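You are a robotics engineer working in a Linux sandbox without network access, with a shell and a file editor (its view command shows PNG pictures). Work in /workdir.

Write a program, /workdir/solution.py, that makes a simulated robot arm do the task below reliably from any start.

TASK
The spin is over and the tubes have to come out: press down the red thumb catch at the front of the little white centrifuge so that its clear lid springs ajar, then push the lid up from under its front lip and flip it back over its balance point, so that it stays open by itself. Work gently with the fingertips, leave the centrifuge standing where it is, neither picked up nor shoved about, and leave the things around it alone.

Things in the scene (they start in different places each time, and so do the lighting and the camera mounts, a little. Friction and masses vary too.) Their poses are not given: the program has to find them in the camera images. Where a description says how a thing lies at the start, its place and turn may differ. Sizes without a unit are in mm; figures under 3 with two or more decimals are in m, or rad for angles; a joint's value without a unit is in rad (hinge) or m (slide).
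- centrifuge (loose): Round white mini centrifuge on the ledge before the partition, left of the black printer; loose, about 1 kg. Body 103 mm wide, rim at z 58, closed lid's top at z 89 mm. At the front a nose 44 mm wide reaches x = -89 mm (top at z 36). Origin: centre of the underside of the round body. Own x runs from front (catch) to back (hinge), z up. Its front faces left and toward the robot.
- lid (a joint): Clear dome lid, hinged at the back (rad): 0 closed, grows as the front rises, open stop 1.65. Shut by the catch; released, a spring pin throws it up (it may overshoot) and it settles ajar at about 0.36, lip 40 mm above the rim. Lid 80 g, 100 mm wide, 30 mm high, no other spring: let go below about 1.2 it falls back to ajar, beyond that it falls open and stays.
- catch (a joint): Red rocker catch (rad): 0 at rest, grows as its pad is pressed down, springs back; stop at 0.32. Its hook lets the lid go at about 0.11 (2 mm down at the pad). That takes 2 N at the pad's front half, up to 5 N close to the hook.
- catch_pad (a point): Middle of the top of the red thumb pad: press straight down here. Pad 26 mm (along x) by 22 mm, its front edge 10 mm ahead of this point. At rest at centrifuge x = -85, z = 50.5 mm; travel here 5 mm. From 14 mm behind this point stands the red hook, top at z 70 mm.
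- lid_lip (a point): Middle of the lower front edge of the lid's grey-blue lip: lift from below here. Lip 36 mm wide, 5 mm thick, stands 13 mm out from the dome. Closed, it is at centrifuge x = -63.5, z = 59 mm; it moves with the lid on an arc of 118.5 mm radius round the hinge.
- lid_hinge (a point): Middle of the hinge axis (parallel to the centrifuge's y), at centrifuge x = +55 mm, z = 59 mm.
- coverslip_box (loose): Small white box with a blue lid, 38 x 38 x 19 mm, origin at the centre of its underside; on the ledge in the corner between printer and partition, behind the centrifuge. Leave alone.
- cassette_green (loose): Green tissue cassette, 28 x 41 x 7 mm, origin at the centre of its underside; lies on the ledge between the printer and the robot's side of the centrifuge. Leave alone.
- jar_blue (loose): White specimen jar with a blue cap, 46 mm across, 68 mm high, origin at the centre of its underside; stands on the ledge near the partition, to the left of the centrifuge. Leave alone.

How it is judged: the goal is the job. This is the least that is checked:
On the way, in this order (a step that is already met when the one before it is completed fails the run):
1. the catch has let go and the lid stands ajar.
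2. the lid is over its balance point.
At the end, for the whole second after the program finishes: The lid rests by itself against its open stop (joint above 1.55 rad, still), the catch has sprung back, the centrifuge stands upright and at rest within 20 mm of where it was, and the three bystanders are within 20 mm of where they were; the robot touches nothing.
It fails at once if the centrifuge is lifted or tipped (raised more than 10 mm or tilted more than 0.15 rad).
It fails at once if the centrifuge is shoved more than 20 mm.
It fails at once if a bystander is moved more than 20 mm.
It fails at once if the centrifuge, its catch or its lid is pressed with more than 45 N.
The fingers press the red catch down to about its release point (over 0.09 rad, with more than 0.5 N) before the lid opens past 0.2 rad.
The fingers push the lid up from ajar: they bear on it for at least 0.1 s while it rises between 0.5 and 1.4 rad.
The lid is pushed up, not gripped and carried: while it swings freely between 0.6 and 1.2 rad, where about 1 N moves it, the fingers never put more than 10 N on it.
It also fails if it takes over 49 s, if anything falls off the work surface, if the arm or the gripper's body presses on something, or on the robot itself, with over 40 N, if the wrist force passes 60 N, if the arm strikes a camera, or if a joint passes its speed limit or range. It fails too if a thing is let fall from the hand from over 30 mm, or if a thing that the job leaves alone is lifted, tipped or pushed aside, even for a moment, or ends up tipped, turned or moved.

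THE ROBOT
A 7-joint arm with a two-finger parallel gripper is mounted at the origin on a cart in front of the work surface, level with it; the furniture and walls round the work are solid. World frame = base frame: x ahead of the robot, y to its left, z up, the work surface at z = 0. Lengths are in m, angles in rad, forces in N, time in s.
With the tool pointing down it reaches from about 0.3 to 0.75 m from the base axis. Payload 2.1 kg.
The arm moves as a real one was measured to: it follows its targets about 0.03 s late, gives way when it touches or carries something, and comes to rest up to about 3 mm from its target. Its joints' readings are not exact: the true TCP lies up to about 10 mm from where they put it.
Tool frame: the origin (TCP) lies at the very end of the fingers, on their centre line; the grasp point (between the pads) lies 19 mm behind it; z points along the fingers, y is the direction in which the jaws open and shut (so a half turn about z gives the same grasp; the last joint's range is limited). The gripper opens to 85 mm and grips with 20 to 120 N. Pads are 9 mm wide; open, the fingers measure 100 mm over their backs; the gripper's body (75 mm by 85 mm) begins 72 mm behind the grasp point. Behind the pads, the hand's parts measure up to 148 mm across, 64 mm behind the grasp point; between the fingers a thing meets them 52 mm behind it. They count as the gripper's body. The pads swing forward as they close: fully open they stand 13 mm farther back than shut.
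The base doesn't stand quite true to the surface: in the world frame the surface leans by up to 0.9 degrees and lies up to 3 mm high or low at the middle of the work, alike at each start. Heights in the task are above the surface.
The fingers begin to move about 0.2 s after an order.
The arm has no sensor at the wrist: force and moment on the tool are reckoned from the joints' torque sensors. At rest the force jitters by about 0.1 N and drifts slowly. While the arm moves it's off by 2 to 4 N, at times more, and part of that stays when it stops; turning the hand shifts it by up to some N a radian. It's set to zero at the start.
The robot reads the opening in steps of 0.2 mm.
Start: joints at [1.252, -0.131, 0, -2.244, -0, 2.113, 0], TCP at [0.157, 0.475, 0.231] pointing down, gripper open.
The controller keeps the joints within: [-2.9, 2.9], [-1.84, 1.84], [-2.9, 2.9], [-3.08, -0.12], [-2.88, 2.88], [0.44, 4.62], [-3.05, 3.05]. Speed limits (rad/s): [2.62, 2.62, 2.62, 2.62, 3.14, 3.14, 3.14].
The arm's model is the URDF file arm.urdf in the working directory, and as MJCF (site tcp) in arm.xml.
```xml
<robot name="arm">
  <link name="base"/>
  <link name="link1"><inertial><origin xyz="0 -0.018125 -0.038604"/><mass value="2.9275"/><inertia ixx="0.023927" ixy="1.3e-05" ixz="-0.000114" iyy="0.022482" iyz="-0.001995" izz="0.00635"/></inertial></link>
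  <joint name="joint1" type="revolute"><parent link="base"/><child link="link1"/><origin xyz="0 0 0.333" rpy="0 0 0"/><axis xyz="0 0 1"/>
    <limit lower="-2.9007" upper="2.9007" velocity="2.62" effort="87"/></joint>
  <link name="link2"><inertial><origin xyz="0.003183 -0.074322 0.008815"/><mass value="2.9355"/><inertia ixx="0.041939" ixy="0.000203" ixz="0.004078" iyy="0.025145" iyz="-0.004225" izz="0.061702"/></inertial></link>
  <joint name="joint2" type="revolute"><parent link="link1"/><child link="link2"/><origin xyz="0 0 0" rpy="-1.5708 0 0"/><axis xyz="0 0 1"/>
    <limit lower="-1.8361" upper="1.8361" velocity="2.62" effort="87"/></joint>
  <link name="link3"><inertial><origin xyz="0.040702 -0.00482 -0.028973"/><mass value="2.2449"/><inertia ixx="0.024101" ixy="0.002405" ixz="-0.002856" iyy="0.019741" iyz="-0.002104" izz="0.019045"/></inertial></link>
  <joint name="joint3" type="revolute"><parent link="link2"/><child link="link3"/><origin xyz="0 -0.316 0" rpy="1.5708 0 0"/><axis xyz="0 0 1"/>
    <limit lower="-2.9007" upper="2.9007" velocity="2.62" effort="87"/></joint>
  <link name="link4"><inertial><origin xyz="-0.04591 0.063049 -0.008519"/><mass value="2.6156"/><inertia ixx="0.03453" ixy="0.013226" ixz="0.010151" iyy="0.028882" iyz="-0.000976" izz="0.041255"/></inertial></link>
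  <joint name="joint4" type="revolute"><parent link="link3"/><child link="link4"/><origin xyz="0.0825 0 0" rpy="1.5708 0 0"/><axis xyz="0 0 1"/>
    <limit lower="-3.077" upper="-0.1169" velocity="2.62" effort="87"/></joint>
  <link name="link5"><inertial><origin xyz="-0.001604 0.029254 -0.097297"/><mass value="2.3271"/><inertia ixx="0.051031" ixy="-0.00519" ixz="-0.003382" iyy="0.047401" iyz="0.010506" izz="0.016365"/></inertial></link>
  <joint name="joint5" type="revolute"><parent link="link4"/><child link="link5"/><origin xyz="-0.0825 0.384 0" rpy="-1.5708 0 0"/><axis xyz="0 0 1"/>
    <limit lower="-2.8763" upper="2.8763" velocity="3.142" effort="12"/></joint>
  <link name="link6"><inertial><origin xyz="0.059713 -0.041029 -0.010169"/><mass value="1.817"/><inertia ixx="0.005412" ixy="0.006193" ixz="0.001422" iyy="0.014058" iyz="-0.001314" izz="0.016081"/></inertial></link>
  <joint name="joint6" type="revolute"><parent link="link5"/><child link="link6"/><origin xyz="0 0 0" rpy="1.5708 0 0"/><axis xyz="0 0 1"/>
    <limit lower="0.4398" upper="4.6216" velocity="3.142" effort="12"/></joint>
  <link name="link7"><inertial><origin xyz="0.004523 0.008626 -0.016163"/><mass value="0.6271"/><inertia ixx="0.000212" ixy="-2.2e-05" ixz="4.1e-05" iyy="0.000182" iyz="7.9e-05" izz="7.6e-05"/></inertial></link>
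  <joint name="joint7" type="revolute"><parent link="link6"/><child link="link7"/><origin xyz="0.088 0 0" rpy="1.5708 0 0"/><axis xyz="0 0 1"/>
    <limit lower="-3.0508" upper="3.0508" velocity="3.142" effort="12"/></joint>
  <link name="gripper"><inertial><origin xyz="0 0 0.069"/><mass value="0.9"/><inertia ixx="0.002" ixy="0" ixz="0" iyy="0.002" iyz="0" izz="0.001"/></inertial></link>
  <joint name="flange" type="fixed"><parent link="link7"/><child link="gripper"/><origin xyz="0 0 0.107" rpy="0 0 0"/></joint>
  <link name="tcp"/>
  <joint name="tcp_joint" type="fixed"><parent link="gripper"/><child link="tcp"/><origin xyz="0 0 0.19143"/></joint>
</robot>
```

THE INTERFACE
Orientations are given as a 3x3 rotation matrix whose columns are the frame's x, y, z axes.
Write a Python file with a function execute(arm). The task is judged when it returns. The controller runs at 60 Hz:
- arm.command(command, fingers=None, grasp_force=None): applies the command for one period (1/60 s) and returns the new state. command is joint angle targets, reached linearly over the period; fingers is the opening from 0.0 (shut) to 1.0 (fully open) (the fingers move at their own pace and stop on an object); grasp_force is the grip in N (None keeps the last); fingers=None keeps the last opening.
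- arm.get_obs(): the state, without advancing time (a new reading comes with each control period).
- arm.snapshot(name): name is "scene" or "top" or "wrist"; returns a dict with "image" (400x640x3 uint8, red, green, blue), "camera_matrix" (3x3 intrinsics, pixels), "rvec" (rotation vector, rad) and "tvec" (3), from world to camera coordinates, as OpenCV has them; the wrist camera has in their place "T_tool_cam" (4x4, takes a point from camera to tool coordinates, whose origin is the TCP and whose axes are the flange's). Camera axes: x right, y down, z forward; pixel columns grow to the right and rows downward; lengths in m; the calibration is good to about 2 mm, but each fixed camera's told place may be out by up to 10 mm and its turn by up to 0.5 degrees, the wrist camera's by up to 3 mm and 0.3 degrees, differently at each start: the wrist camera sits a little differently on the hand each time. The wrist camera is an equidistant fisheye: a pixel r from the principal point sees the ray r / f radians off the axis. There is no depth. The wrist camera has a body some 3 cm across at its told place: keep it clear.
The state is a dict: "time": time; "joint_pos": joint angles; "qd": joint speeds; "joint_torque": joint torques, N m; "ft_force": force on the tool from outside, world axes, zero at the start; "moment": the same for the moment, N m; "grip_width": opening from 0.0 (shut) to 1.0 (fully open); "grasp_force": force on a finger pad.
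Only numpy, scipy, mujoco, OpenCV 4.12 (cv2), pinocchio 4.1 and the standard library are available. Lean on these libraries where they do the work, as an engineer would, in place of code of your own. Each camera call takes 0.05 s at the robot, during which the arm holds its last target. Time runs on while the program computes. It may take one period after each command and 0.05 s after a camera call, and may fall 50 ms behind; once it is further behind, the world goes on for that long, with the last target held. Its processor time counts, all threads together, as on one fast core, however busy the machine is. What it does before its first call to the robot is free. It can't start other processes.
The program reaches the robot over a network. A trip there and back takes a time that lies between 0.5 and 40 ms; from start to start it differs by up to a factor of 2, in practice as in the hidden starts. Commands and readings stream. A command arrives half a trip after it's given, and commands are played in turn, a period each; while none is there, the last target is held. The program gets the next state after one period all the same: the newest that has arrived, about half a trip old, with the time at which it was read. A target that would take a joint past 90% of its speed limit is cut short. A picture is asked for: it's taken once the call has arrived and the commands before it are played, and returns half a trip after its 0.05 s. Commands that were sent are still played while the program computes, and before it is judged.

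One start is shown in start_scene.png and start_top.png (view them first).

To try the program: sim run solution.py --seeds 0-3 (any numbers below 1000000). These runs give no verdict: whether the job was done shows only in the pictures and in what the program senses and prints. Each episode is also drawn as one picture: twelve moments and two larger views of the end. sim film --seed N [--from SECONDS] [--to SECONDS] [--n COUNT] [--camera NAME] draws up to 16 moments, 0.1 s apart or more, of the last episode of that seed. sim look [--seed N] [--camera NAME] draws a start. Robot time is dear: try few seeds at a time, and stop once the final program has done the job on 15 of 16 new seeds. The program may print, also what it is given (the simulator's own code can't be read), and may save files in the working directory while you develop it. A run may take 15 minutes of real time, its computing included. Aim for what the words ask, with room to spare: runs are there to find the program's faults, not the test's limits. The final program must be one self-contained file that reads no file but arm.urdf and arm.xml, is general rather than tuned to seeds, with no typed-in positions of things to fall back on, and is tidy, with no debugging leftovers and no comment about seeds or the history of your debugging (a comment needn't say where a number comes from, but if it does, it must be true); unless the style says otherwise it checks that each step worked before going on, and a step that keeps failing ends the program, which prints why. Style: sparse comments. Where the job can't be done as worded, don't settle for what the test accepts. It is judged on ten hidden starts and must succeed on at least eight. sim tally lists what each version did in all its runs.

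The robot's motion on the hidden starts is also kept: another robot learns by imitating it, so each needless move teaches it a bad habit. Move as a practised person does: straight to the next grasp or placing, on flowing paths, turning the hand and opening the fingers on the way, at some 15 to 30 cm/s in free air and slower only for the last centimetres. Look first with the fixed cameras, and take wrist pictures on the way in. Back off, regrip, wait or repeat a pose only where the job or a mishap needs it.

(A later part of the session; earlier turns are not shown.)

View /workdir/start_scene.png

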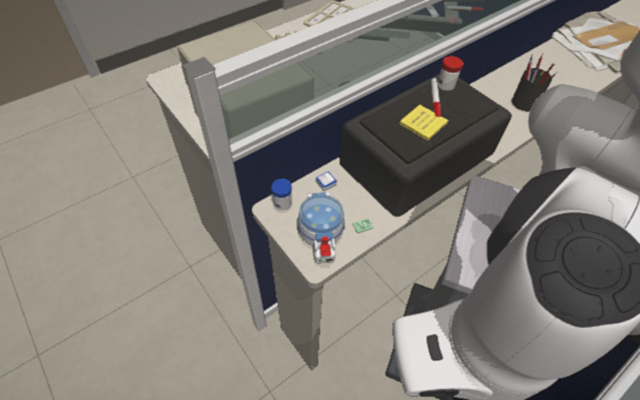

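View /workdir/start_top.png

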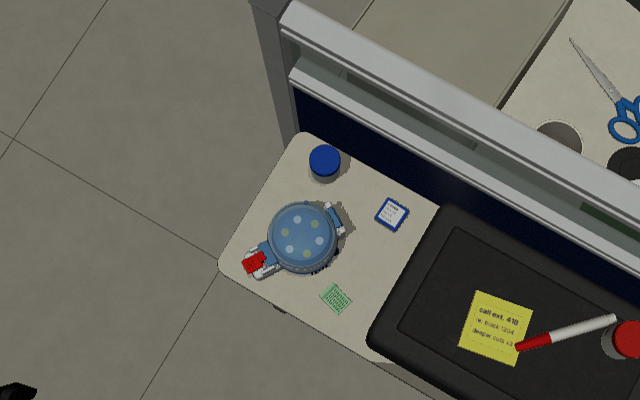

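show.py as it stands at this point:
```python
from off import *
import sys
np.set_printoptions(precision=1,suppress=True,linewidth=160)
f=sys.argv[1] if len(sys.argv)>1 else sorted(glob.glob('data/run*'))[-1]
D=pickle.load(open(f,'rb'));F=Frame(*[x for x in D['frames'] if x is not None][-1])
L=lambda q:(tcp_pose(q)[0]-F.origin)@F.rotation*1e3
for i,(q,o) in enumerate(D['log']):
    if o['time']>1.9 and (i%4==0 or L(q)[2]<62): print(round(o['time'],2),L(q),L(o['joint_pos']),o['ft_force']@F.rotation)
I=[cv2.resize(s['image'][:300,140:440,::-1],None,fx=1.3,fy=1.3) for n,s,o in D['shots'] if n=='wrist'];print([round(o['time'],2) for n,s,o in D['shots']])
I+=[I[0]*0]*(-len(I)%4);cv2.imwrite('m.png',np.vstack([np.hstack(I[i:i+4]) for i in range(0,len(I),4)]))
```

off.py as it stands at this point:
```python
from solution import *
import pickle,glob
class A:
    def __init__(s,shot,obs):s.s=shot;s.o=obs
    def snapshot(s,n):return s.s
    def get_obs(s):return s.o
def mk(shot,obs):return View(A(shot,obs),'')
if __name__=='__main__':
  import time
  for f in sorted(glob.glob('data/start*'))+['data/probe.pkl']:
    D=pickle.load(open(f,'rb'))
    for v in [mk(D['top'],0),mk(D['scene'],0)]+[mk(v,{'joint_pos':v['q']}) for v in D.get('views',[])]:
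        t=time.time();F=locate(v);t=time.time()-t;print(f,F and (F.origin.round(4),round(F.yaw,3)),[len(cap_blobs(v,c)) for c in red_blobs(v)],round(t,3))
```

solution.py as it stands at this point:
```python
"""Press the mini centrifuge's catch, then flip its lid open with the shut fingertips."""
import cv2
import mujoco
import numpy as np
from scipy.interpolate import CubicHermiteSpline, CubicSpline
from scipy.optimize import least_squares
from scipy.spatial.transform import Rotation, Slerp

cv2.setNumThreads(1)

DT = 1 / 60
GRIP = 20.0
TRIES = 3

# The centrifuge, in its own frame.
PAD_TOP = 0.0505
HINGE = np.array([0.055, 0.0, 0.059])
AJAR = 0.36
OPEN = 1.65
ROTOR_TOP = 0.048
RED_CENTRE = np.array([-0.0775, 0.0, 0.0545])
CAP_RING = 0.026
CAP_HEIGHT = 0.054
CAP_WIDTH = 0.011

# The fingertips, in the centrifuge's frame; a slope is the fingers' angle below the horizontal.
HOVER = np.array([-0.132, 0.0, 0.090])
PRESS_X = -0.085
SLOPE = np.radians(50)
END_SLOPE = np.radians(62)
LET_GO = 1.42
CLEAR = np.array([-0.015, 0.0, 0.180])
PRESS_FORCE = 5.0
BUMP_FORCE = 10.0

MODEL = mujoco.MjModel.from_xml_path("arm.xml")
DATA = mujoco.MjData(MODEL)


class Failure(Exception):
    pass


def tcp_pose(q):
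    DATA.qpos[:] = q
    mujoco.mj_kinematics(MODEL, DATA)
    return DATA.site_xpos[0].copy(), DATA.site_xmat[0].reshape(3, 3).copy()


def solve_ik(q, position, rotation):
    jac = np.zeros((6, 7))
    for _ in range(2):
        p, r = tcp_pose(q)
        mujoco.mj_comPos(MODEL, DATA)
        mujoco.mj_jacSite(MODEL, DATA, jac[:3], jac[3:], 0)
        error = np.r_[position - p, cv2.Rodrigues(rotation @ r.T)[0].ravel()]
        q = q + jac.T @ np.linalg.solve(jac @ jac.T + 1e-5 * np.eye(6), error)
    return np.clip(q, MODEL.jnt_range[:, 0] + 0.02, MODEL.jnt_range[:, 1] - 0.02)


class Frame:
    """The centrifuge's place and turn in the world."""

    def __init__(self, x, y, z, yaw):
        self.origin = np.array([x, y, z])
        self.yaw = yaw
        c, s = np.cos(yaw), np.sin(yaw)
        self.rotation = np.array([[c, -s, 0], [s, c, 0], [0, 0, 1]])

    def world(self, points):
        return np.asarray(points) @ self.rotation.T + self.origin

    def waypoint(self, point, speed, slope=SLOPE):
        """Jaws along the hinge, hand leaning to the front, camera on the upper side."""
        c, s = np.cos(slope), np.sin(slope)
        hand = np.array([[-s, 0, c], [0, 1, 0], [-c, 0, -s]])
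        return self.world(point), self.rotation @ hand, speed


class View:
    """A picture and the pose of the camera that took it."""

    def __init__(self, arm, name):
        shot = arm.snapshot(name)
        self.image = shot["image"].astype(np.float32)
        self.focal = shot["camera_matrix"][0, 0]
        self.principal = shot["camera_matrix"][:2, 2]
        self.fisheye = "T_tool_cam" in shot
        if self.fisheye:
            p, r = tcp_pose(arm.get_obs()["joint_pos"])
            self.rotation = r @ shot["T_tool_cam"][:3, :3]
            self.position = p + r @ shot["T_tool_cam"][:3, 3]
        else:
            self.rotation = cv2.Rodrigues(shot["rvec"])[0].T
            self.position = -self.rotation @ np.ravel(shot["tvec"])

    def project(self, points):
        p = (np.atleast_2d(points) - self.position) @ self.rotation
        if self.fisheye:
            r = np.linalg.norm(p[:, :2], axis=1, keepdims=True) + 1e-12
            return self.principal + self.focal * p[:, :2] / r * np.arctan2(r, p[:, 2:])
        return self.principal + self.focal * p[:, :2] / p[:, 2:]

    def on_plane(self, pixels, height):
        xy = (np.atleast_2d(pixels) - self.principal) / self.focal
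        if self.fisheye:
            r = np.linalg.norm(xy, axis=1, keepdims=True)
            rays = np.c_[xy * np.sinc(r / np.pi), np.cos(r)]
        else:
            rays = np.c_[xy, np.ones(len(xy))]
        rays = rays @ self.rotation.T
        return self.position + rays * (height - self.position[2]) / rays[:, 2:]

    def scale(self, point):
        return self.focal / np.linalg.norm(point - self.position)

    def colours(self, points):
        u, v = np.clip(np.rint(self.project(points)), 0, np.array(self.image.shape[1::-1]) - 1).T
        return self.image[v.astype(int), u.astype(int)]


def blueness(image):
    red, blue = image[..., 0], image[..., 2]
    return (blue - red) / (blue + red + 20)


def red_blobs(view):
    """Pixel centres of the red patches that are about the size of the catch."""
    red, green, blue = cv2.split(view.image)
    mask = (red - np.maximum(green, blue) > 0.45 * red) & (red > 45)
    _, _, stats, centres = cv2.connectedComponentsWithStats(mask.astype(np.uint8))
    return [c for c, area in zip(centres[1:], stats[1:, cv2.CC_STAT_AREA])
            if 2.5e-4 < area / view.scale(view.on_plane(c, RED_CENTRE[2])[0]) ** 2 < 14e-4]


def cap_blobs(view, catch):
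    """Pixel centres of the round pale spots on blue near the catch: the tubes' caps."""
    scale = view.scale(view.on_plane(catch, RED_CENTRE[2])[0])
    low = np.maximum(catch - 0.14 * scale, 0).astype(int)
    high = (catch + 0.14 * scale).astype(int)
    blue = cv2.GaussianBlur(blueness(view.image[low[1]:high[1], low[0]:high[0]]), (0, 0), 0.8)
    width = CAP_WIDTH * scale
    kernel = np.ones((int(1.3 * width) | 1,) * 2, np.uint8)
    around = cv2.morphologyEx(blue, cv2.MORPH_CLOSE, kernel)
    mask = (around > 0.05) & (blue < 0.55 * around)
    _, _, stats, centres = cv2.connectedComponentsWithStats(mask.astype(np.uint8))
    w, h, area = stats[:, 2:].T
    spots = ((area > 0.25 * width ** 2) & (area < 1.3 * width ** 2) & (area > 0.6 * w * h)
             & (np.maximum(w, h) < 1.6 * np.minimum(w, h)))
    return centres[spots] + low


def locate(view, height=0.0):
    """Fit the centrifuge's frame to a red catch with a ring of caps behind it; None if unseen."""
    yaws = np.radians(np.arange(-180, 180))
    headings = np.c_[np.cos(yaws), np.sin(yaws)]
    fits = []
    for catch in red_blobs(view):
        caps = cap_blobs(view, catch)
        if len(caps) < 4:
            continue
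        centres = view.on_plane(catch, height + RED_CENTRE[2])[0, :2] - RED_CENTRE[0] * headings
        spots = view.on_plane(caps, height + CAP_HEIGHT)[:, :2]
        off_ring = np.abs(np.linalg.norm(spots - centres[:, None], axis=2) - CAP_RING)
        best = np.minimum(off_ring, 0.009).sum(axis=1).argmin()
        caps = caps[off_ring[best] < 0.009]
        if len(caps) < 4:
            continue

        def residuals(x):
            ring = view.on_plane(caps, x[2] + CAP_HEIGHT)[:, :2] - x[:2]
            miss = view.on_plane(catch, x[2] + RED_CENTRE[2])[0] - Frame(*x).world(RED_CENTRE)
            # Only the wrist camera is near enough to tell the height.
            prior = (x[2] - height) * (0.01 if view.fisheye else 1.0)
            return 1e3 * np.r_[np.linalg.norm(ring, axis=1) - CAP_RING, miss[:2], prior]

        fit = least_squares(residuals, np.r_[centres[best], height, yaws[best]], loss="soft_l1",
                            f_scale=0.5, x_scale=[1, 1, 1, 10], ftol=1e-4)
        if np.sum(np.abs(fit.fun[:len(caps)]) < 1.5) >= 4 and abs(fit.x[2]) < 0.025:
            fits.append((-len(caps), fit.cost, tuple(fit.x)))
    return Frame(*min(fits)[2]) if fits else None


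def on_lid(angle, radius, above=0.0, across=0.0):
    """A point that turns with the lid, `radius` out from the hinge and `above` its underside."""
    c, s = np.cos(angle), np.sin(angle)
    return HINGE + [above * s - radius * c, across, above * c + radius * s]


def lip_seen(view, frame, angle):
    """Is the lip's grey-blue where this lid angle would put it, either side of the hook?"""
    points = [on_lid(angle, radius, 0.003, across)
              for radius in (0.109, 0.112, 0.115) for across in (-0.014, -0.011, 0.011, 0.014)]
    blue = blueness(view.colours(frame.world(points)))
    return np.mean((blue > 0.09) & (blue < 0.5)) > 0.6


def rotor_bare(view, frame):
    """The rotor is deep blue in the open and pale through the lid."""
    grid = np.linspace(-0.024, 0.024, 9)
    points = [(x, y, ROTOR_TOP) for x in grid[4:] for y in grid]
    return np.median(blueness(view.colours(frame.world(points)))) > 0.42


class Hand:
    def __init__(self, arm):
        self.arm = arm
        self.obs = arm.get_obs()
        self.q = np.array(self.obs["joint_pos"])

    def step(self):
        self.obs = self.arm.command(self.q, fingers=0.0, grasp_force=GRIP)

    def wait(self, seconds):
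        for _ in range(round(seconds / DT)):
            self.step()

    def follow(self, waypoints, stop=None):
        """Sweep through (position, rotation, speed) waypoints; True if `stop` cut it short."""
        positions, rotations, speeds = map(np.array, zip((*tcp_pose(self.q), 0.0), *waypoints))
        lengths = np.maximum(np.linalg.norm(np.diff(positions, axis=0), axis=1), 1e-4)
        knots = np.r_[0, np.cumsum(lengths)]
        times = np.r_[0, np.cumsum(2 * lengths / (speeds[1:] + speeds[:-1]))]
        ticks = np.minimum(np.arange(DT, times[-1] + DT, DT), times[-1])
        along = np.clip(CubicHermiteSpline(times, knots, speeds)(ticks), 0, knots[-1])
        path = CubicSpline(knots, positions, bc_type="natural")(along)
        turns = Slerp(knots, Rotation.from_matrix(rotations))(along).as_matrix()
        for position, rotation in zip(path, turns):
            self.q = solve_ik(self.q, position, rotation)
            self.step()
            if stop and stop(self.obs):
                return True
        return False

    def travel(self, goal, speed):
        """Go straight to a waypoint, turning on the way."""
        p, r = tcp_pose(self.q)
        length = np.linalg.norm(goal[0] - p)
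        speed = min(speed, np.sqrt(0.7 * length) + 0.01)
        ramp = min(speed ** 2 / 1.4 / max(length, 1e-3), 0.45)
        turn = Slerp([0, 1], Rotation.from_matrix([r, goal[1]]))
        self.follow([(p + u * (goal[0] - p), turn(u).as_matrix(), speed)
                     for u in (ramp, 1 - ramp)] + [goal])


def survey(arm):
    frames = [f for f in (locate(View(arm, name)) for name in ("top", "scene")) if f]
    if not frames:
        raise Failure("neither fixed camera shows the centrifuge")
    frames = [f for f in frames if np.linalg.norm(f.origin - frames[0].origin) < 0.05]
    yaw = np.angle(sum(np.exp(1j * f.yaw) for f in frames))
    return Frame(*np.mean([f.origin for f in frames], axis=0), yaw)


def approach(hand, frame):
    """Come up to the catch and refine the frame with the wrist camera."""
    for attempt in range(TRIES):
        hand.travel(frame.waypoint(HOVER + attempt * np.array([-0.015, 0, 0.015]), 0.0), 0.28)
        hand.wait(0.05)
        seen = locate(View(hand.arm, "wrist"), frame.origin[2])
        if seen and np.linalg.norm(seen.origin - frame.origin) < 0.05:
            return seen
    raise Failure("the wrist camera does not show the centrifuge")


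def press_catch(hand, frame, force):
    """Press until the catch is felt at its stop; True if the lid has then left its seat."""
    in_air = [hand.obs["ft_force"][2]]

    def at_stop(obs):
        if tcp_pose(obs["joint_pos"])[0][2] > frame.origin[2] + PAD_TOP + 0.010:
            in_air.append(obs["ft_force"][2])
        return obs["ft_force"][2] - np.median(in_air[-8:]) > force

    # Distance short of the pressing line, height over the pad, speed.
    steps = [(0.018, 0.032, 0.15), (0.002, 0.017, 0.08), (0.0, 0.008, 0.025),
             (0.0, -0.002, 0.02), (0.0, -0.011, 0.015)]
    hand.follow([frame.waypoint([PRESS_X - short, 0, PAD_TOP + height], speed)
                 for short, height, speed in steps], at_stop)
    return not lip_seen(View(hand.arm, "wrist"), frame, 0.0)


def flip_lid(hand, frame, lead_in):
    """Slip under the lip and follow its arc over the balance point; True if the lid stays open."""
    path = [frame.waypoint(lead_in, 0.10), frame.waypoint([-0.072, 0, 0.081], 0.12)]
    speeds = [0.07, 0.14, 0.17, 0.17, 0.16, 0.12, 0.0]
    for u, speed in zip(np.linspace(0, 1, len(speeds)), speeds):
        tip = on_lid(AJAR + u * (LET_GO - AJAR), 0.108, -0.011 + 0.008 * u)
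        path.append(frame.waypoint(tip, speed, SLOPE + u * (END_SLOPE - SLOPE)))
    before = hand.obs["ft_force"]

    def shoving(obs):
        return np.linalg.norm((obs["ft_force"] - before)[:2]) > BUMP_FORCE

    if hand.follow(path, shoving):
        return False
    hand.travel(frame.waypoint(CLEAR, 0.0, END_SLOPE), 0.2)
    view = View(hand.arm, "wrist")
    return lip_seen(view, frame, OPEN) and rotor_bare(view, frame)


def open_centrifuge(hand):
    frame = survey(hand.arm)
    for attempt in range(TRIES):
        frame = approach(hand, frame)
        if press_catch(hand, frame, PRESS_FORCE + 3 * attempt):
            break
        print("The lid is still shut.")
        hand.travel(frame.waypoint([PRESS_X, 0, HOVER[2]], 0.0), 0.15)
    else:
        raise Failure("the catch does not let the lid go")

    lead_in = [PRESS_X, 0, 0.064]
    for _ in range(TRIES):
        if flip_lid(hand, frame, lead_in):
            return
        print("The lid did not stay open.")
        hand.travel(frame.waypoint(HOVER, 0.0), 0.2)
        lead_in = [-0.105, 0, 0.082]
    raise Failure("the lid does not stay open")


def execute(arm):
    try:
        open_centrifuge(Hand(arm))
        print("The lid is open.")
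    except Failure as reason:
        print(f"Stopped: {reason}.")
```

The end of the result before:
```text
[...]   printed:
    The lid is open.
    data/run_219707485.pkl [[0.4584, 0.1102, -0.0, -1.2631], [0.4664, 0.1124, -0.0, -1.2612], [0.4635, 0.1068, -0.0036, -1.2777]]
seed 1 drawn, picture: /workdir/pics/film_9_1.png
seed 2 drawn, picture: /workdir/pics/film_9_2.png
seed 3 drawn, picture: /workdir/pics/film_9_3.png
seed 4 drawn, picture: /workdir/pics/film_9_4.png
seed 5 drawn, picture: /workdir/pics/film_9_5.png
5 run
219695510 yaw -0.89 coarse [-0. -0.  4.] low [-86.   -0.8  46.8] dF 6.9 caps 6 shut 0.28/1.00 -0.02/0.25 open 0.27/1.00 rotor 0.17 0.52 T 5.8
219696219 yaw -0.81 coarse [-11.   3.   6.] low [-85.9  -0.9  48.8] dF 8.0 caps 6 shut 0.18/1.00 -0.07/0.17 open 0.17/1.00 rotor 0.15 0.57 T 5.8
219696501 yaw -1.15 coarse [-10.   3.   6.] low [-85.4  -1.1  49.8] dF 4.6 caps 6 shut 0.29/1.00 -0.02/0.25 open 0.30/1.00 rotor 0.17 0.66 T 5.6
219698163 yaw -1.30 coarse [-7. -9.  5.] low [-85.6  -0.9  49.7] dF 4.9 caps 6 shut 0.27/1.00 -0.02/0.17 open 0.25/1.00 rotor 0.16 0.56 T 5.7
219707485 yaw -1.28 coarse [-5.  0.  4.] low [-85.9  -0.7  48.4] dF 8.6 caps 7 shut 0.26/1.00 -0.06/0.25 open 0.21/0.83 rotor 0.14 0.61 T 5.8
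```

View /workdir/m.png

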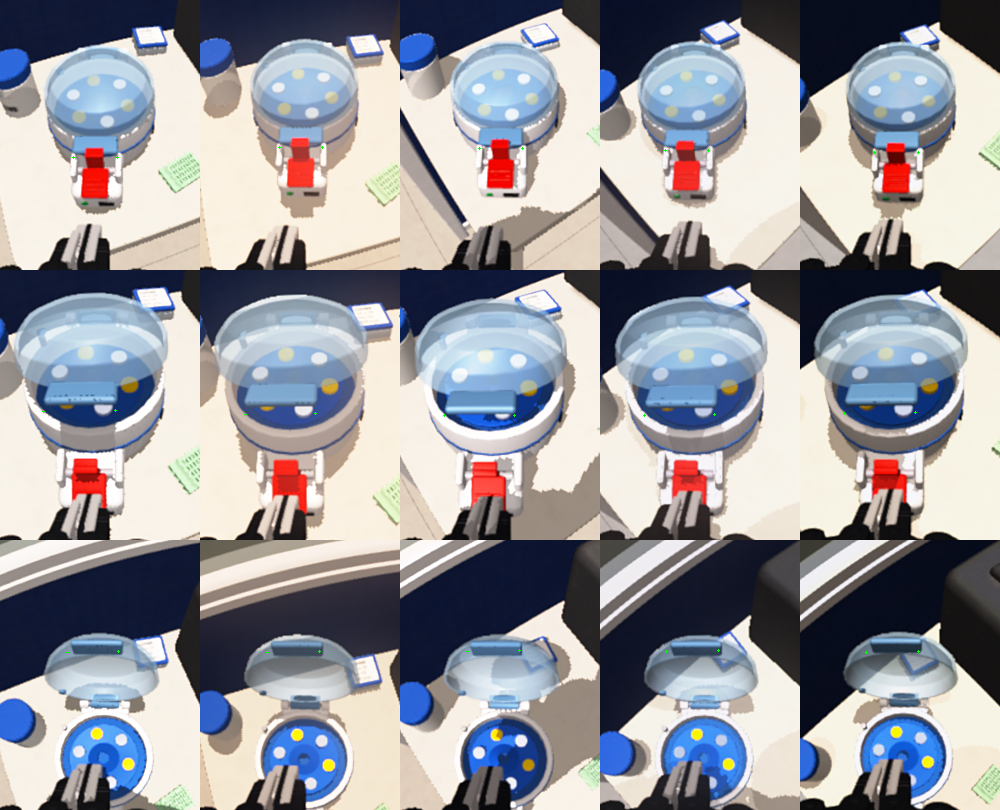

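```bash
cd /workdir; python3 show.py data/run_219707485.pkl | awk '$1>3.0' | cut -c1-90 | awk 'NR%1==0' | head -80; cat > rob.py <<'E'
from off import *
rng=np.random.default_rng(0);bad=0;n=0;E=[]
for f in sorted(glob.glob('data/run*')):
    D=pickle.load(open(f,'rb'));seen=set()
    for nm,s,o in D['shots']:
        if nm in seen: continue
        seen.add(nm);F0=locate(mk(s,o))
        if F0 is None: print('none',f,nm);continue
        for k in range(15):
            g=rng.uniform(.6,1.3)*(1+rng.uniform(-.1,.1)*np.array([1,0,-1]));v=mk(s,o);v.image=np.clip(v.image*g+rng.normal(0,2,v.image.shape),0,255).astype(np.float32)
            F=locate(v);n+=1
            if F is None: print(f,nm,g.round(2),'none');continue
            e=np.linalg.norm(F.world([-.085,0,0])-F0.world([-.085,0,0]))*1e3
            if e>2: print(f,nm,g.round(2),round(e,1))
print(n)
E
python3 rob.py
```

```text
3.02 [-84.9   0.   54.2] [-85.   -0.9  55.1] [-0.4 -0.2 -1.5]
3.03 [-84.9   0.   53.9] [-85.   -0.9  54.9] [-0.4 -0.4 -1.4]
3.05 [-84.9   0.   53.5] [-85.   -0.9  54.8] [-0.4 -0.5 -1.3]
3.07 [-84.9   0.   53.1] [-85.   -0.9  54.5] [-0.6 -0.4 -0.6]
3.08 [-84.9   0.   52.7] [-85.   -0.9  54.3] [-1.6 -0.5 -0.5]
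3.1 [-84.9   0.   52.4] [-85.   -0.8  54.1] [-2.3 -1.  -0.2]
3.12 [-84.9   0.   52. ] [-85.1  -0.8  53.8] [-2.3 -1.4 -0. ]
3.13 [-84.9   0.   51.6] [-85.2  -0.8  53.5] [-2.4 -1.6  0.6]
3.15 [-84.9   0.   51.3] [-85.2  -0.7  53.2] [-2.4 -1.5  0.5]
3.17 [-84.9   0.   50.9] [-85.3  -0.7  52.8] [-2.6 -1.9  0.7]
3.18 [-85.    0.   50.6] [-85.4  -0.7  52.5] [-2.3 -2.   0.8]
3.2 [-85.    0.   50.2] [-85.5  -0.8  52.1] [-2.2 -1.7  0.6]
3.22 [-85.    0.   49.9] [-85.6  -0.8  51.7] [-2.2 -1.   0.6]
3.23 [-85.    0.   49.5] [-85.6  -0.8  51.3] [-1.9 -1.2  0.6]
3.25 [-85.    0.   49.2] [-85.7  -0.8  51. ] [-2.3 -1.6  0.8]
3.27 [-85.    0.   48.8] [-85.7  -0.8  50.6] [-2.6 -2.   0.7]
3.28 [-85.    0.   48.5] [-85.8  -0.7  50.2] [-2.4 -2.3  0.7]
3.3 [-85.   -0.   48.2] [-85.8  -0.7  49.9] [-2.6 -2.1  1.2]
3.32 [-85.   -0.   47.9] [-85.8  -0.7  49.5] [-2.6 -2.3  0.9]
3.33 [-85.   -0.   47.5] [-85.9  -0.7  49.2] [-2.7 -2.5  0.9]
3.35 [-85.   -0.   47.2] [-85.9  -0.7  48.9] [-2.6 -2.4  1. ]
3.37 [-85.   -0.   46.9] [-85.9  -0.7  48.6] [-3.2 -2.4  2.5]
3.38 [-85.   -0.   46.6] [-85.9  -0.7  48.4] [-3.8 -3.   5.5]
3.46 [-85.   -0.   46.6] [-86.   -0.6  48.5] [-2.5 -3.2  2.6]
3.48 [-85.   -0.   46.7] [-86.   -0.6  48.5] [-2.4 -3.3  2.5]
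3.49 [-85.1  -0.   46.9] [-86.   -0.6  48.5] [-2.4 -3.2  2.5]
3.51 [-85.1  -0.   47.2] [-86.   -0.6  48.5] [-2.4 -3.3  2.5]
3.52 [-85.1  -0.   47.6] [-86.   -0.6  48.5] [-2.5 -3.3  2.5]
3.54 [-85.2  -0.   48. ] [-86.   -0.6  48.5] [-2.3 -3.4  2.4]
3.56 [-85.2  -0.   48.5] [-86.   -0.5  48.5] [-2.1 -3.6  2. ]
3.58 [-85.3  -0.   49.1] [-86.   -0.5  48.6] [-1.9 -3.1  1.5]
3.59 [-85.4  -0.   49.8] [-86.   -0.5  48.7] [-1.6 -3.3  0.5]
3.61 [-85.4  -0.   50.6] [-86.   -0.4  48.8] [-1.4 -2.9 -0.3]
3.62 [-85.5  -0.   51.4] [-86.   -0.4  48.9] [-1.2 -3.1 -0.6]
3.64 [-85.6  -0.   52.3] [-86.   -0.3  49.2] [-1.3 -3.2 -1.1]
3.66 [-85.7  -0.   53.3] [-86.   -0.3  49.5] [-1.2 -3.  -1.5]
3.67 [-85.7  -0.   54.4] [-86.   -0.2  50. ] [-1.1 -2.8 -1.8]
3.69 [-85.8  -0.   55.5] [-85.9  -0.2  50.7] [-0.7 -2.7 -1.6]
3.71 [-85.8  -0.   56.8] [-85.9  -0.1  51.5] [-0.2 -2.5 -2. ]
3.73 [-85.7  -0.   58.1] [-85.8  -0.   52.5] [ 0.1 -2.2 -2.9]
3.74 [-85.7  -0.   59.5] [-85.7   0.1  53.6] [ 0.7 -2.  -3.8]
3.76 [-85.5  -0.   61. ] [-85.6   0.2  54.9] [ 0.8 -2.7 -3.8]
3.77 [-85.3  -0.   62.5] [-85.6   0.4  56.3] [ 1.1 -2.1 -3.8]
3.84 [-83.3   0.   69.2] [-85.5   1.5  63. ] [ 0.3 -2.1 -2.5]
3.91 [-79.3   0.   75.5] [-83.7   1.7  70.9] [-0.6 -1.1 -1.8]
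3.98 [-73.1   0.   80.5] [-79.1   1.3  78.2] [-1.1 -2.2  0.2]
4.04 [-65.4  -0.   82.7] [-71.7   0.9  83.3] [-0.3 -0.2  0.7]
4.11 [-58.2  -0.   83.7] [-62.2   0.2  85.2] [ 0.2 -0.9 -0.2]
4.17 [-52.8  -0.   85.1] [-53.8   0.1  84.5] [ 0.9 -0.9 -1.3]
4.24 [-49.2   0.   87.5] [-50.5   0.9  83.8] [-1.7 -0.9 -2.3]
4.31 [-46.5   0.   92.1] [-49.5   1.1  86. ] [-1.3 -1.7 -3.4]
4.38 [-44.4  -0.   99.7] [-47.9   1.5  91.3] [-0.9 -1.2 -3.2]
4.44 [-41.6  -0.  109. ] [-44.7   2.2 100.2] [-1.6 -0.  -2.2]
4.51 [-36.5  -0.  117.8] [-40.6   2.9 111.7] [-1.9  0.4 -1.2]
4.58 [-29.6  -0.  126.4] [-34.5   3.1 123. ] [-0.3 -0.1  0.5]
4.64 [-22.1  -0.  134.9] [-26.3   2.4 132.3] [-0.1  0.2 -0.1]
4.71 [-13.8  -0.  142.6] [-17.4   1.8 140. ] [-0.2  0.3 -0.9]
4.78 [ -4.9  -0.  149. ] [ -8.7   1.7 146.7] [ 0.1  0.6 -1.4]
4.84 [  4.   -0.  154.4] [  0.3   1.6 152.6] [-0.7 -0.  -1.4]
4.91 [ 12.3  -0.  158.4] [  9.6   1.4 157.6] [-0.4 -0.9 -1.7]
4.97 [ 19.8  -0.  161.1] [ 18.1   1.2 161.2] [-1.  -1.  -0.5]
5.04 [ 26.   -0.  162.9] [ 25.3   1.  163.3] [-1.5  0.7 -0.2]
5.11 [ 30.7  -0.  164.1] [ 30.7   0.8 164.2] [-1.1  0.7 -0.5]
5.17 [ 33.9  -0.  164.9] [ 34.4   0.7 164.6] [-0.4  0.2  0.2]
5.24 [ 35.5  -0.  165.3] [ 36.6   0.8 164.9] [-0.3  0.1  1.1]
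5.31 [ 35.7  -0.  165.4] [ 37.3   0.9 165.2] [-0.3  0.6  0.3]
5.38 [ 33.   -0.  166.1] [ 36.8   0.9 165.2] [-0.   0.7 -0. ]
5.44 [ 26.7  -0.  167.9] [ 33.5   1.1 165.2] [ 1.5  0.5 -1.5]
5.51 [ 16.9  -0.  170.8] [ 26.    1.4 166.4] [ 4.3  0.  -2.1]
5.58 [  4.4  -0.  174.4] [ 14.1   1.4 169.6] [ 3.1  0.5 -2.7]
5.64 [ -5.6  -0.  177.3] [ -0.5   1.4 174.1] [ 1.  -0.5 -1.2]
5.71 [-12.   -0.  179.1] [-12.5   0.9 178.3] [ 0.4  1.  -0.6]
5.78 [-14.9  -0.  180. ] [-17.9   0.3 180.5] [-1.   0.4  0.1]
[0.06, 0.11, 2.0, 3.44, 5.88]
data/run_219695510.pkl top [0.95 1.05 1.16] none
data/run_219695510.pkl top [0.7  0.75 0.8 ] none
data/run_219695510.pkl top [0.88 0.97 1.05] none
data/run_219695510.pkl top [0.56 0.6  0.65] none
data/run_219695510.pkl top [0.62 0.68 0.74] none
data/run_219695510.pkl scene [1.2  1.28 1.36] none
data/run_219695510.pkl scene [0.96 1.04 1.13] none
data/run_219695510.pkl scene [0.8  0.87 0.94] none
data/run_219695510.pkl scene [0.68 0.72 0.76] none
data/run_219695510.pkl scene [1.   1.06 1.12] none
data/run_219696219.pkl wrist [1.22 1.11 1.01] 3.9
data/run_219696219.pkl wrist [0.99 0.94 0.89] 2.1
data/run_219696219.pkl wrist [1.1  1.   0.91] 3.7
data/run_219696219.pkl wrist [1.36 1.24 1.12] 3.5
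data/run_219696219.pkl wrist [0.88 0.82 0.77] 2.6
data/run_219696501.pkl scene [0.58 0.64 0.7 ] none
data/run_219696501.pkl wrist [1.35 1.26 1.18] none
data/run_219696501.pkl wrist [1.31 1.29 1.27] none
data/run_219698163.pkl top [0.6  0.65 0.71] none
data/run_219698163.pkl top [0.89 0.94 1.  ] none
data/run_219698163.pkl top [0.97 1.05 1.12] none
data/run_219698163.pkl scene [1.02 1.11 1.2 ] none
data/run_219698163.pkl scene [0.77 0.83 0.9 ] none
data/run_219698163.pkl scene [0.98 1.03 1.08] none
data/run_219698163.pkl scene [0.92 0.98 1.04] none
data/run_219698163.pkl scene [1.02 1.07 1.13] none
data/run_219698163.pkl wrist [1.21 1.1  1.  ] 2.0
data/run_219698163.pkl wrist [0.7  0.64 0.57] 2.2
data/run_219707485.pkl top [1.05 1.15 1.24] none
data/run_219707485.pkl top [0.74 0.78 0.83] none
data/run_219707485.pkl top [0.59 0.63 0.66] none
data/run_219707485.pkl scene [0.74 0.79 0.83] none
data/run_219707485.pkl wrist [0.71 0.65 0.59] 2.2
data/run_219707485.pkl wrist [1.25 1.14 1.04] 2.4
255
```

```bash
cd /workdir; cp solution.py v1.py; python3 - <<'E'
s=open('solution.py').read()
a=s.index("    blue = cv2.GaussianBlur(blueness(view.image[low");b=s.index("    _, _, stats, centres = cv2.connectedComponentsWithStats(mask.astype(np.uint8))\n    w, h")
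s=s[:a]+'''    patch = cv2.GaussianBlur(view.image[low[1]:high[1], low[0]:high[0]], (0, 0), 0.7)
    width = CAP_WIDTH * scale
    around = cv2.morphologyEx(patch, cv2.MORPH_OPEN, np.ones((int(1.3 * width) | 1,) * 2, np.uint8))
    mask = (patch[..., 0] > 1.17 * around[..., 0]) & (blueness(around) > 0.0)
'''+s[b:]
s=s.replace("points)))) > 0.42","points)))) > 0.35")
open('solution.py','w').write(s)
E
python3 rob.py; python3 off.py; python3 - <<'E'
from off import *
for f in sorted(glob.glob('data/run*')):
    D=pickle.load(open(f,'rb'));s,o=[(s,o) for n,s,o in D['shots'] if n=='wrist'][0];v=mk(s,o);F=locate(v);print(((F.origin-D['frames'][-1][:3])*1e3).round(1),[len(cap_blobs(v,c)) for c in red_blobs(v)])
E
```

```text
data/run_219696219.pkl scene [0.94 0.86 0.79] none
data/run_219696219.pkl wrist [1.22 1.11 1.01] none
data/run_219696219.pkl wrist [1.1  1.   0.91] none
data/run_219696219.pkl wrist [1.36 1.24 1.12] none
data/run_219696501.pkl scene [0.77 0.81 0.85] none
255
data/start_219202752.pkl (array([0.4521, 0.1224, 0.    ]), np.float64(-0.8)) [6, 0] 0.011
data/start_219202752.pkl (array([ 4.636e-01,  1.204e-01, -1.000e-04]), np.float64(-0.797)) [4, 1, 8, 13] 0.006
data/start_219203737.pkl (array([0.4523, 0.1149, 0.    ]), np.float64(-1.306)) [8, 0] 0.006
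data/start_219203737.pkl (array([ 4.383e-01,  1.173e-01, -1.000e-04]), np.float64(-1.311)) [16, 10, 2, 10] 0.006
data/probe.pkl (array([0.4521, 0.1224, 0.    ]), np.float64(-0.8)) [6, 0] 0.006
data/probe.pkl (array([ 4.636e-01,  1.204e-01, -1.000e-04]), np.float64(-0.797)) [4, 1, 8, 13] 0.006
data/probe.pkl (array([ 0.4635,  0.1115, -0.0057]), np.float64(-0.805)) [0, 4, 7] 0.008
data/probe.pkl (array([ 0.4626,  0.1117, -0.0037]), np.float64(-0.806)) [0, 6] 0.009
data/probe.pkl (array([ 0.4632,  0.1112, -0.005 ]), np.float64(-0.808)) [1, 6] 0.01
data/probe.pkl (array([ 0.462 ,  0.1114, -0.0034]), np.float64(-0.809)) [0, 2, 5] 0.009
data/probe.pkl None [0, 0, 0, 2] 0.003
data/probe.pkl (array([ 0.4628,  0.1118, -0.0011]), np.float64(-0.811)) [8] 0.007
[-0.   0.3  0.7] [8]
[-0.2  0.5  1.3] [0, 2, 2, 7]
[-0.2  0.2  0.9] [1, 8]
[0.2 0.1 0.1] [10]
[-0.3  0.5  1.2] [6]
[0.2 0.6 1.3] [10]
```

```bash
cd /workdir; python3 - <<'E'
s=open('solution.py').read()
a=s.index("    patch = cv2.GaussianBlur(");b=s.index("    _, _, stats, centres = cv2.connectedComponentsWithStats(mask.astype(np.uint8))\n    w, h")
s=s[:a]+'''    blue = cv2.GaussianBlur(blueness(view.image[low[1]:high[1], low[0]:high[0]]), (0, 0), 0.7)
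    width = CAP_WIDTH * scale
    around = cv2.morphologyEx(blue, cv2.MORPH_CLOSE, np.ones((int(1.3 * width) | 1,) * 2, np.uint8))
    mask = (around > 0.0) & (around - blue > 0.07)
'''+s[b:]
open('solution.py','w').write(s)
E
sed -i 's/range(15)/range(40)/' rob.py; python3 rob.py;  python3 - <<'E'
from off import *
for f in sorted(glob.glob('data/run*')):
    D=pickle.load(open(f,'rb'));s,o=[(s,o) for n,s,o in D['shots'] if n=='wrist'][0];v=mk(s,o);F=locate(v);print(((F.origin-D['frames'][-1][:3])*1e3).round(1),[len(cap_blobs(v,c)) for c in red_blobs(v)])
E
```

```text
data/run_219696219.pkl wrist [1.21 1.3  1.39] 2.5
data/run_219696219.pkl wrist [1.06 1.18 1.29] 2.7
data/run_219696219.pkl wrist [1.18 1.23 1.29] 2.2
data/run_219696501.pkl wrist [1.41 1.3  1.19] 3.3
data/run_219696501.pkl wrist [1.41 1.29 1.17] 3.3
data/run_219698163.pkl wrist [1.21 1.25 1.29] 2.1
data/run_219698163.pkl wrist [1.19 1.23 1.28] 2.3
data/run_219707485.pkl wrist [1.24 1.29 1.33] 2.6
data/run_219707485.pkl wrist [1.15 1.27 1.38] 2.5
data/run_219707485.pkl wrist [1.09 1.19 1.29] 2.2
data/run_219707485.pkl wrist [1.33 1.28 1.24] 2.5
data/run_219707485.pkl wrist [1.16 1.21 1.26] 2.4
680
[ 0.  -0.2 -0.3] [10]
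[ 0.  -0.  -0.2] [0, 1, 1, 8]
[ 0.4 -0.3 -0.9] [1, 7]
[ 0.2 -0.3 -0.7] [6]
[ 0.1 -0.4 -0.7] [7]
[ 0.   0.  -0.1] [6]
```

```bash
cd /workdir; cat solution.py > fault.py; cat >> fault.py <<'E'

_p,_f=press_catch,flip_lid
_n=[0,0]
def press_catch(h,f,force):
    _n[0]+=1
    return _p(h,Frame(*(f.origin+[0,0,.016]),f.yaw),force) and False if _n[0]==1 else _p(h,f,force)
def flip_lid(h,f,l):
    global LET_GO
    _n[1]+=1; LET_GO=0.9 if _n[1]==1 else 1.42
    return _f(h,f,l)
E
cat tail.py >> fault.py; sim run fault.py --seeds 6; python3 show.py >/dev/null
```

View /workdir/m.png

```text
seed 6: ran (13.22 s)
  peaks (forces smoothed over 0.04 s; joint_speed as a share of its limit): {'wrist_N': 10.07, 'joint_speed': 0.3}
  printed:
    The lid is still shut.
    The lid did not stay open.
    The lid is open.
    data/run_219807232.pkl [[0.4505, 0.1656, 0.0, -0.9988], [0.4585, 0.1739, -0.0, -1.0067], [0.4525, 0.1687, -0.0033, -1.0191], [0.4533, 0.1658, -0.0034, -1.0257]]
seed 6 drawn, picture: /workdir/pics/film_10_6.png
1 run
```

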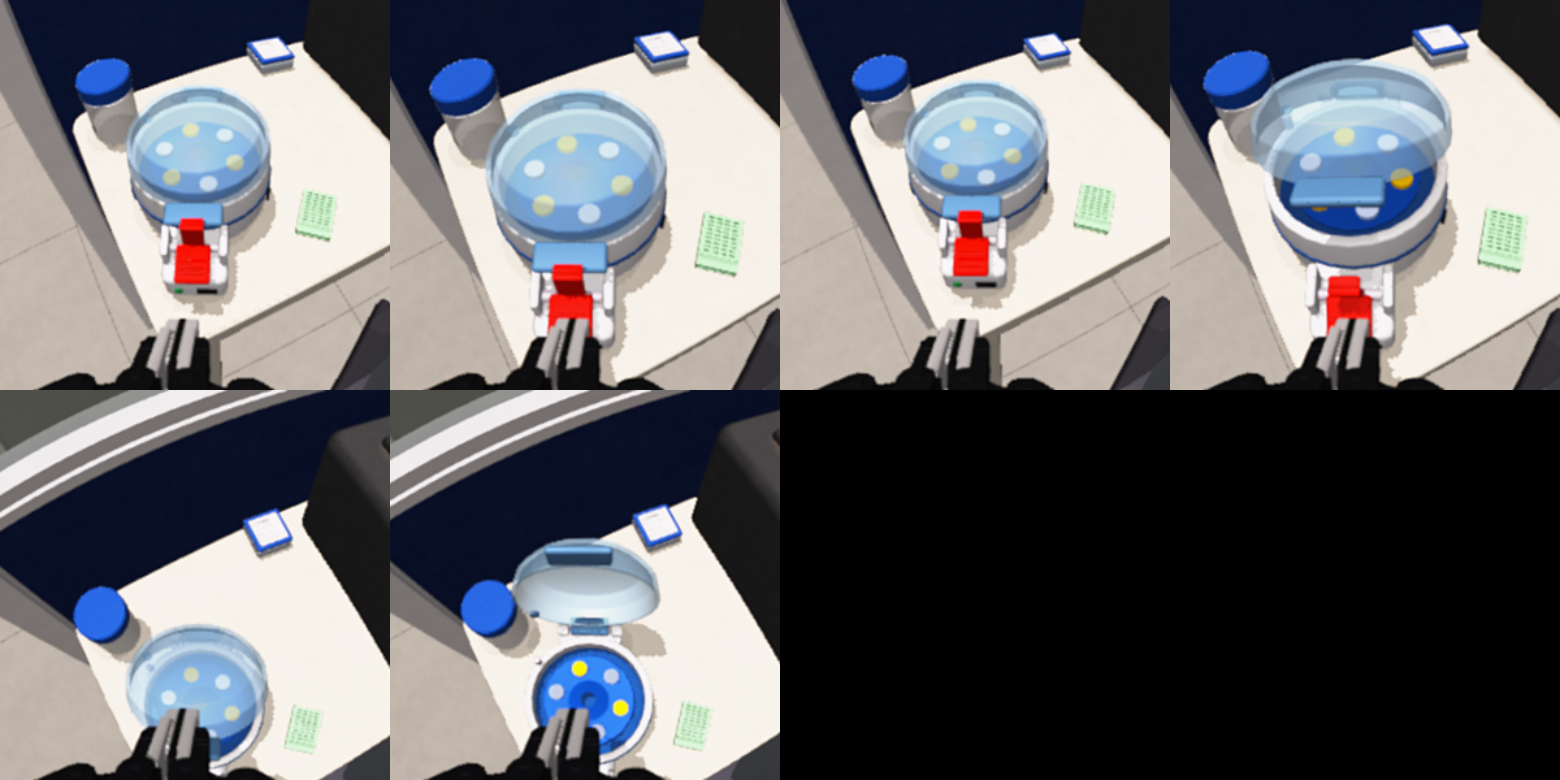

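```bash
cd /workdir; python3 - <<'E'
from off import *
np.set_printoptions(precision=1,suppress=True)
D=pickle.load(open('data/run_219807232.pkl','rb'));F=Frame(*D['frames'][2])
L=lambda q:(tcp_pose(q)[0]-F.origin)@F.rotation*1e3
W=[(s,o) for n,s,o in D['shots'] if n=='wrist']
print('shut seen from the press pose',lip_seen(mk(*W[1]),F,0))
for s,o in W[:4]:
    v=mk(s,o);t=o['time'];G=locate(v)
    m=(blueness(v.image)>.45)&(v.image[...,2]>150);m[:,270:]=0;m[:,:150]=0;m[150:]=0
    print(t,'fit',G and (G.origin-F.origin)@F.rotation*1e3,'jar',(v.on_plane(np.argwhere(m).mean(0)[::-1],.062)[0]-F.origin)@F.rotation*1e3,'tcp',L(o['joint_pos']))
    for q,p in D['log']:
        if -.25<p['time']-t<.08:print('   ',round(p['time'],3),L(q),L(p['joint_pos']))
E
```

```text
shut seen from the press pose True
1.8167 fit [ 0.  0. -0.] jar [80.7 85.3 65.3] tcp [-131.4   -0.    92.2]
    1.583 [-135.5   -1.1   95.1] [-136.7   -2.6   94.2]
    1.6 [-134.4   -0.8   94.6] [-135.4   -2.1   93.7]
    1.617 [-133.6   -0.5   94.1] [-134.3   -1.7   93.2]
    1.633 [-132.9   -0.3   93.8] [-133.4   -1.3   92.9]
    1.65 [-132.4   -0.2   93.5] [-132.7   -1.    92.6]
    1.667 [-132.    -0.    93.4] [-132.1   -0.8   92.4]
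    1.683 [-131.9    0.    93.3] [-131.6   -0.6   92.3]
    1.7 [-131.8    0.    93.3] [-131.3   -0.4   92.2]
    1.717 [-131.8    0.    93.3] [-131.2   -0.3   92.2]
    1.733 [-131.8    0.    93.3] [-131.2   -0.3   92.2]
    1.75 [-131.8    0.    93.3] [-131.2   -0.3   92.2]
    1.833 [-131.8    0.    93.3] [-131.4   -0.    92.2]
    1.85 [-131.6    0.    93.4] [-131.4   -0.    92.2]
    1.867 [-131.3    0.    93.5] [-131.4   -0.    92.2]
    1.883 [-131.     0.    93.6] [-131.4   -0.    92.2]
3.5917 fit [ 2.1 -0.3 -2.1] jar [81.  85.1 65.3] tcp [-85.3  -1.2  55.3]
    3.35 [-85.    0.   58.4] [-85.3  -1.3  58.9]
    3.367 [-85.    0.   58.1] [-85.3  -1.3  58.6]
    3.383 [-85.    0.   57.8] [-85.3  -1.3  58.3]
    3.4 [-85.    0.   57.6] [-85.3  -1.2  58. ]
    3.417 [-85.    0.   57.3] [-85.3  -1.2  57.7]
    3.433 [-85.   0.  57.] [-85.3  -1.2  57.5]
    3.45 [-85.    0.   56.8] [-85.3  -1.2  57.2]
    3.467 [-85.    0.   56.5] [-85.3  -1.2  57. ]
    3.483 [-85.    0.   56.2] [-85.3  -1.2  56.7]
    3.5 [-85.   0.  56.] [-85.3  -1.2  56.5]
    3.517 [-85.    0.   55.7] [-85.3  -1.2  56.3]
    3.533 [-85.   -0.   55.5] [-85.3  -1.2  56. ]
    3.608 [-85.   -0.   55.6] [-85.2  -1.2  55.2]
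    3.625 [-85.   -0.   55.9] [-85.2  -1.2  55.1]
    3.642 [-85.   -0.   56.4] [-85.2  -1.2  55.1]
    3.658 [-85.   -0.   57.1] [-85.2  -1.1  55.1]
4.6167 fit [ 2.8 -0.8 -0.2] jar [83.6 83.8 65.3] tcp [-132.6   -0.5   89.6]
    4.375 [-124.3   -0.    90. ] [-119.     0.8   89.3]
    4.392 [-126.1   -0.    90. ] [-122.4    0.7   89.7]
    4.408 [-127.7   -0.    90. ] [-125.5    0.5   90. ]
    4.425 [-129.   -0.   90.] [-128.3    0.2   90.3]
    4.442 [-130.1   -0.    90. ] [-130.7    0.    90.5]
    4.458 [-130.9   -0.    90. ] [-132.7   -0.2   90.6]
    4.475 [-131.5   -0.    90. ] [-134.3   -0.3   90.6]
    4.492 [-131.9   -0.    90. ] [-135.4   -0.4   90.5]
    4.508 [-132.   -0.   90.] [-136.    -0.5   90.4]
    4.525 [-132.   -0.   90.] [-136.2   -0.5   90.2]
    4.542 [-132.   -0.   90.] [-136.1   -0.5   90. ]
    4.558 [-132.   -0.   90.] [-135.6   -0.5   89.9]
    4.633 [-132.   -0.   90.] [-131.9   -0.3   89.5]
    4.65 [-131.8   -0.    90. ] [-131.2   -0.1   89.5]
    4.667 [-131.6   -0.    89.9] [-130.7    0.1   89.4]
    4.683 [-131.2   -0.    89.9] [-130.4    0.4   89.4]
6.2083 fit None jar [81.6 85.4 65.3] tcp [-83.2  -1.   46.7]
    5.967 [-82.2  -0.3  46.3] [-83.1  -1.2  48. ]
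    5.983 [-82.2  -0.3  46. ] [-83.1  -1.2  47.7]
    6.0 [-82.2  -0.3  45.7] [-83.2  -1.2  47.4]
    6.017 [-82.2  -0.3  45.4] [-83.2  -1.2  47.1]
    6.033 [-82.2  -0.3  45.1] [-83.2  -1.2  46.9]
    6.05 [-82.2  -0.3  44.8] [-83.2  -1.1  46.8]
    6.067 [-82.2  -0.3  44.5] [-83.2  -1.   46.8]
    6.083 [-82.2  -0.3  44.2] [-83.2  -1.   46.8]
    6.1 [-82.2  -0.3  43.9] [-83.2  -1.1  46.9]
    6.117 [-82.2  -0.3  43.6] [-83.2  -1.1  46.9]
    6.133 [-82.2  -0.3  43.3] [-83.2  -1.1  46.8]
    6.15 [-82.2  -0.3  43. ] [-83.2  -1.1  46.8]
    6.225 [-82.2  -0.3  43.1] [-83.2  -1.1  46.7]
    6.242 [-82.2  -0.3  43.2] [-83.2  -1.1  46.7]
    6.258 [-82.2  -0.3  43.3] [-83.2  -1.   46.7]
    6.275 [-82.2  -0.3  43.6] [-83.2  -1.   46.7]
```

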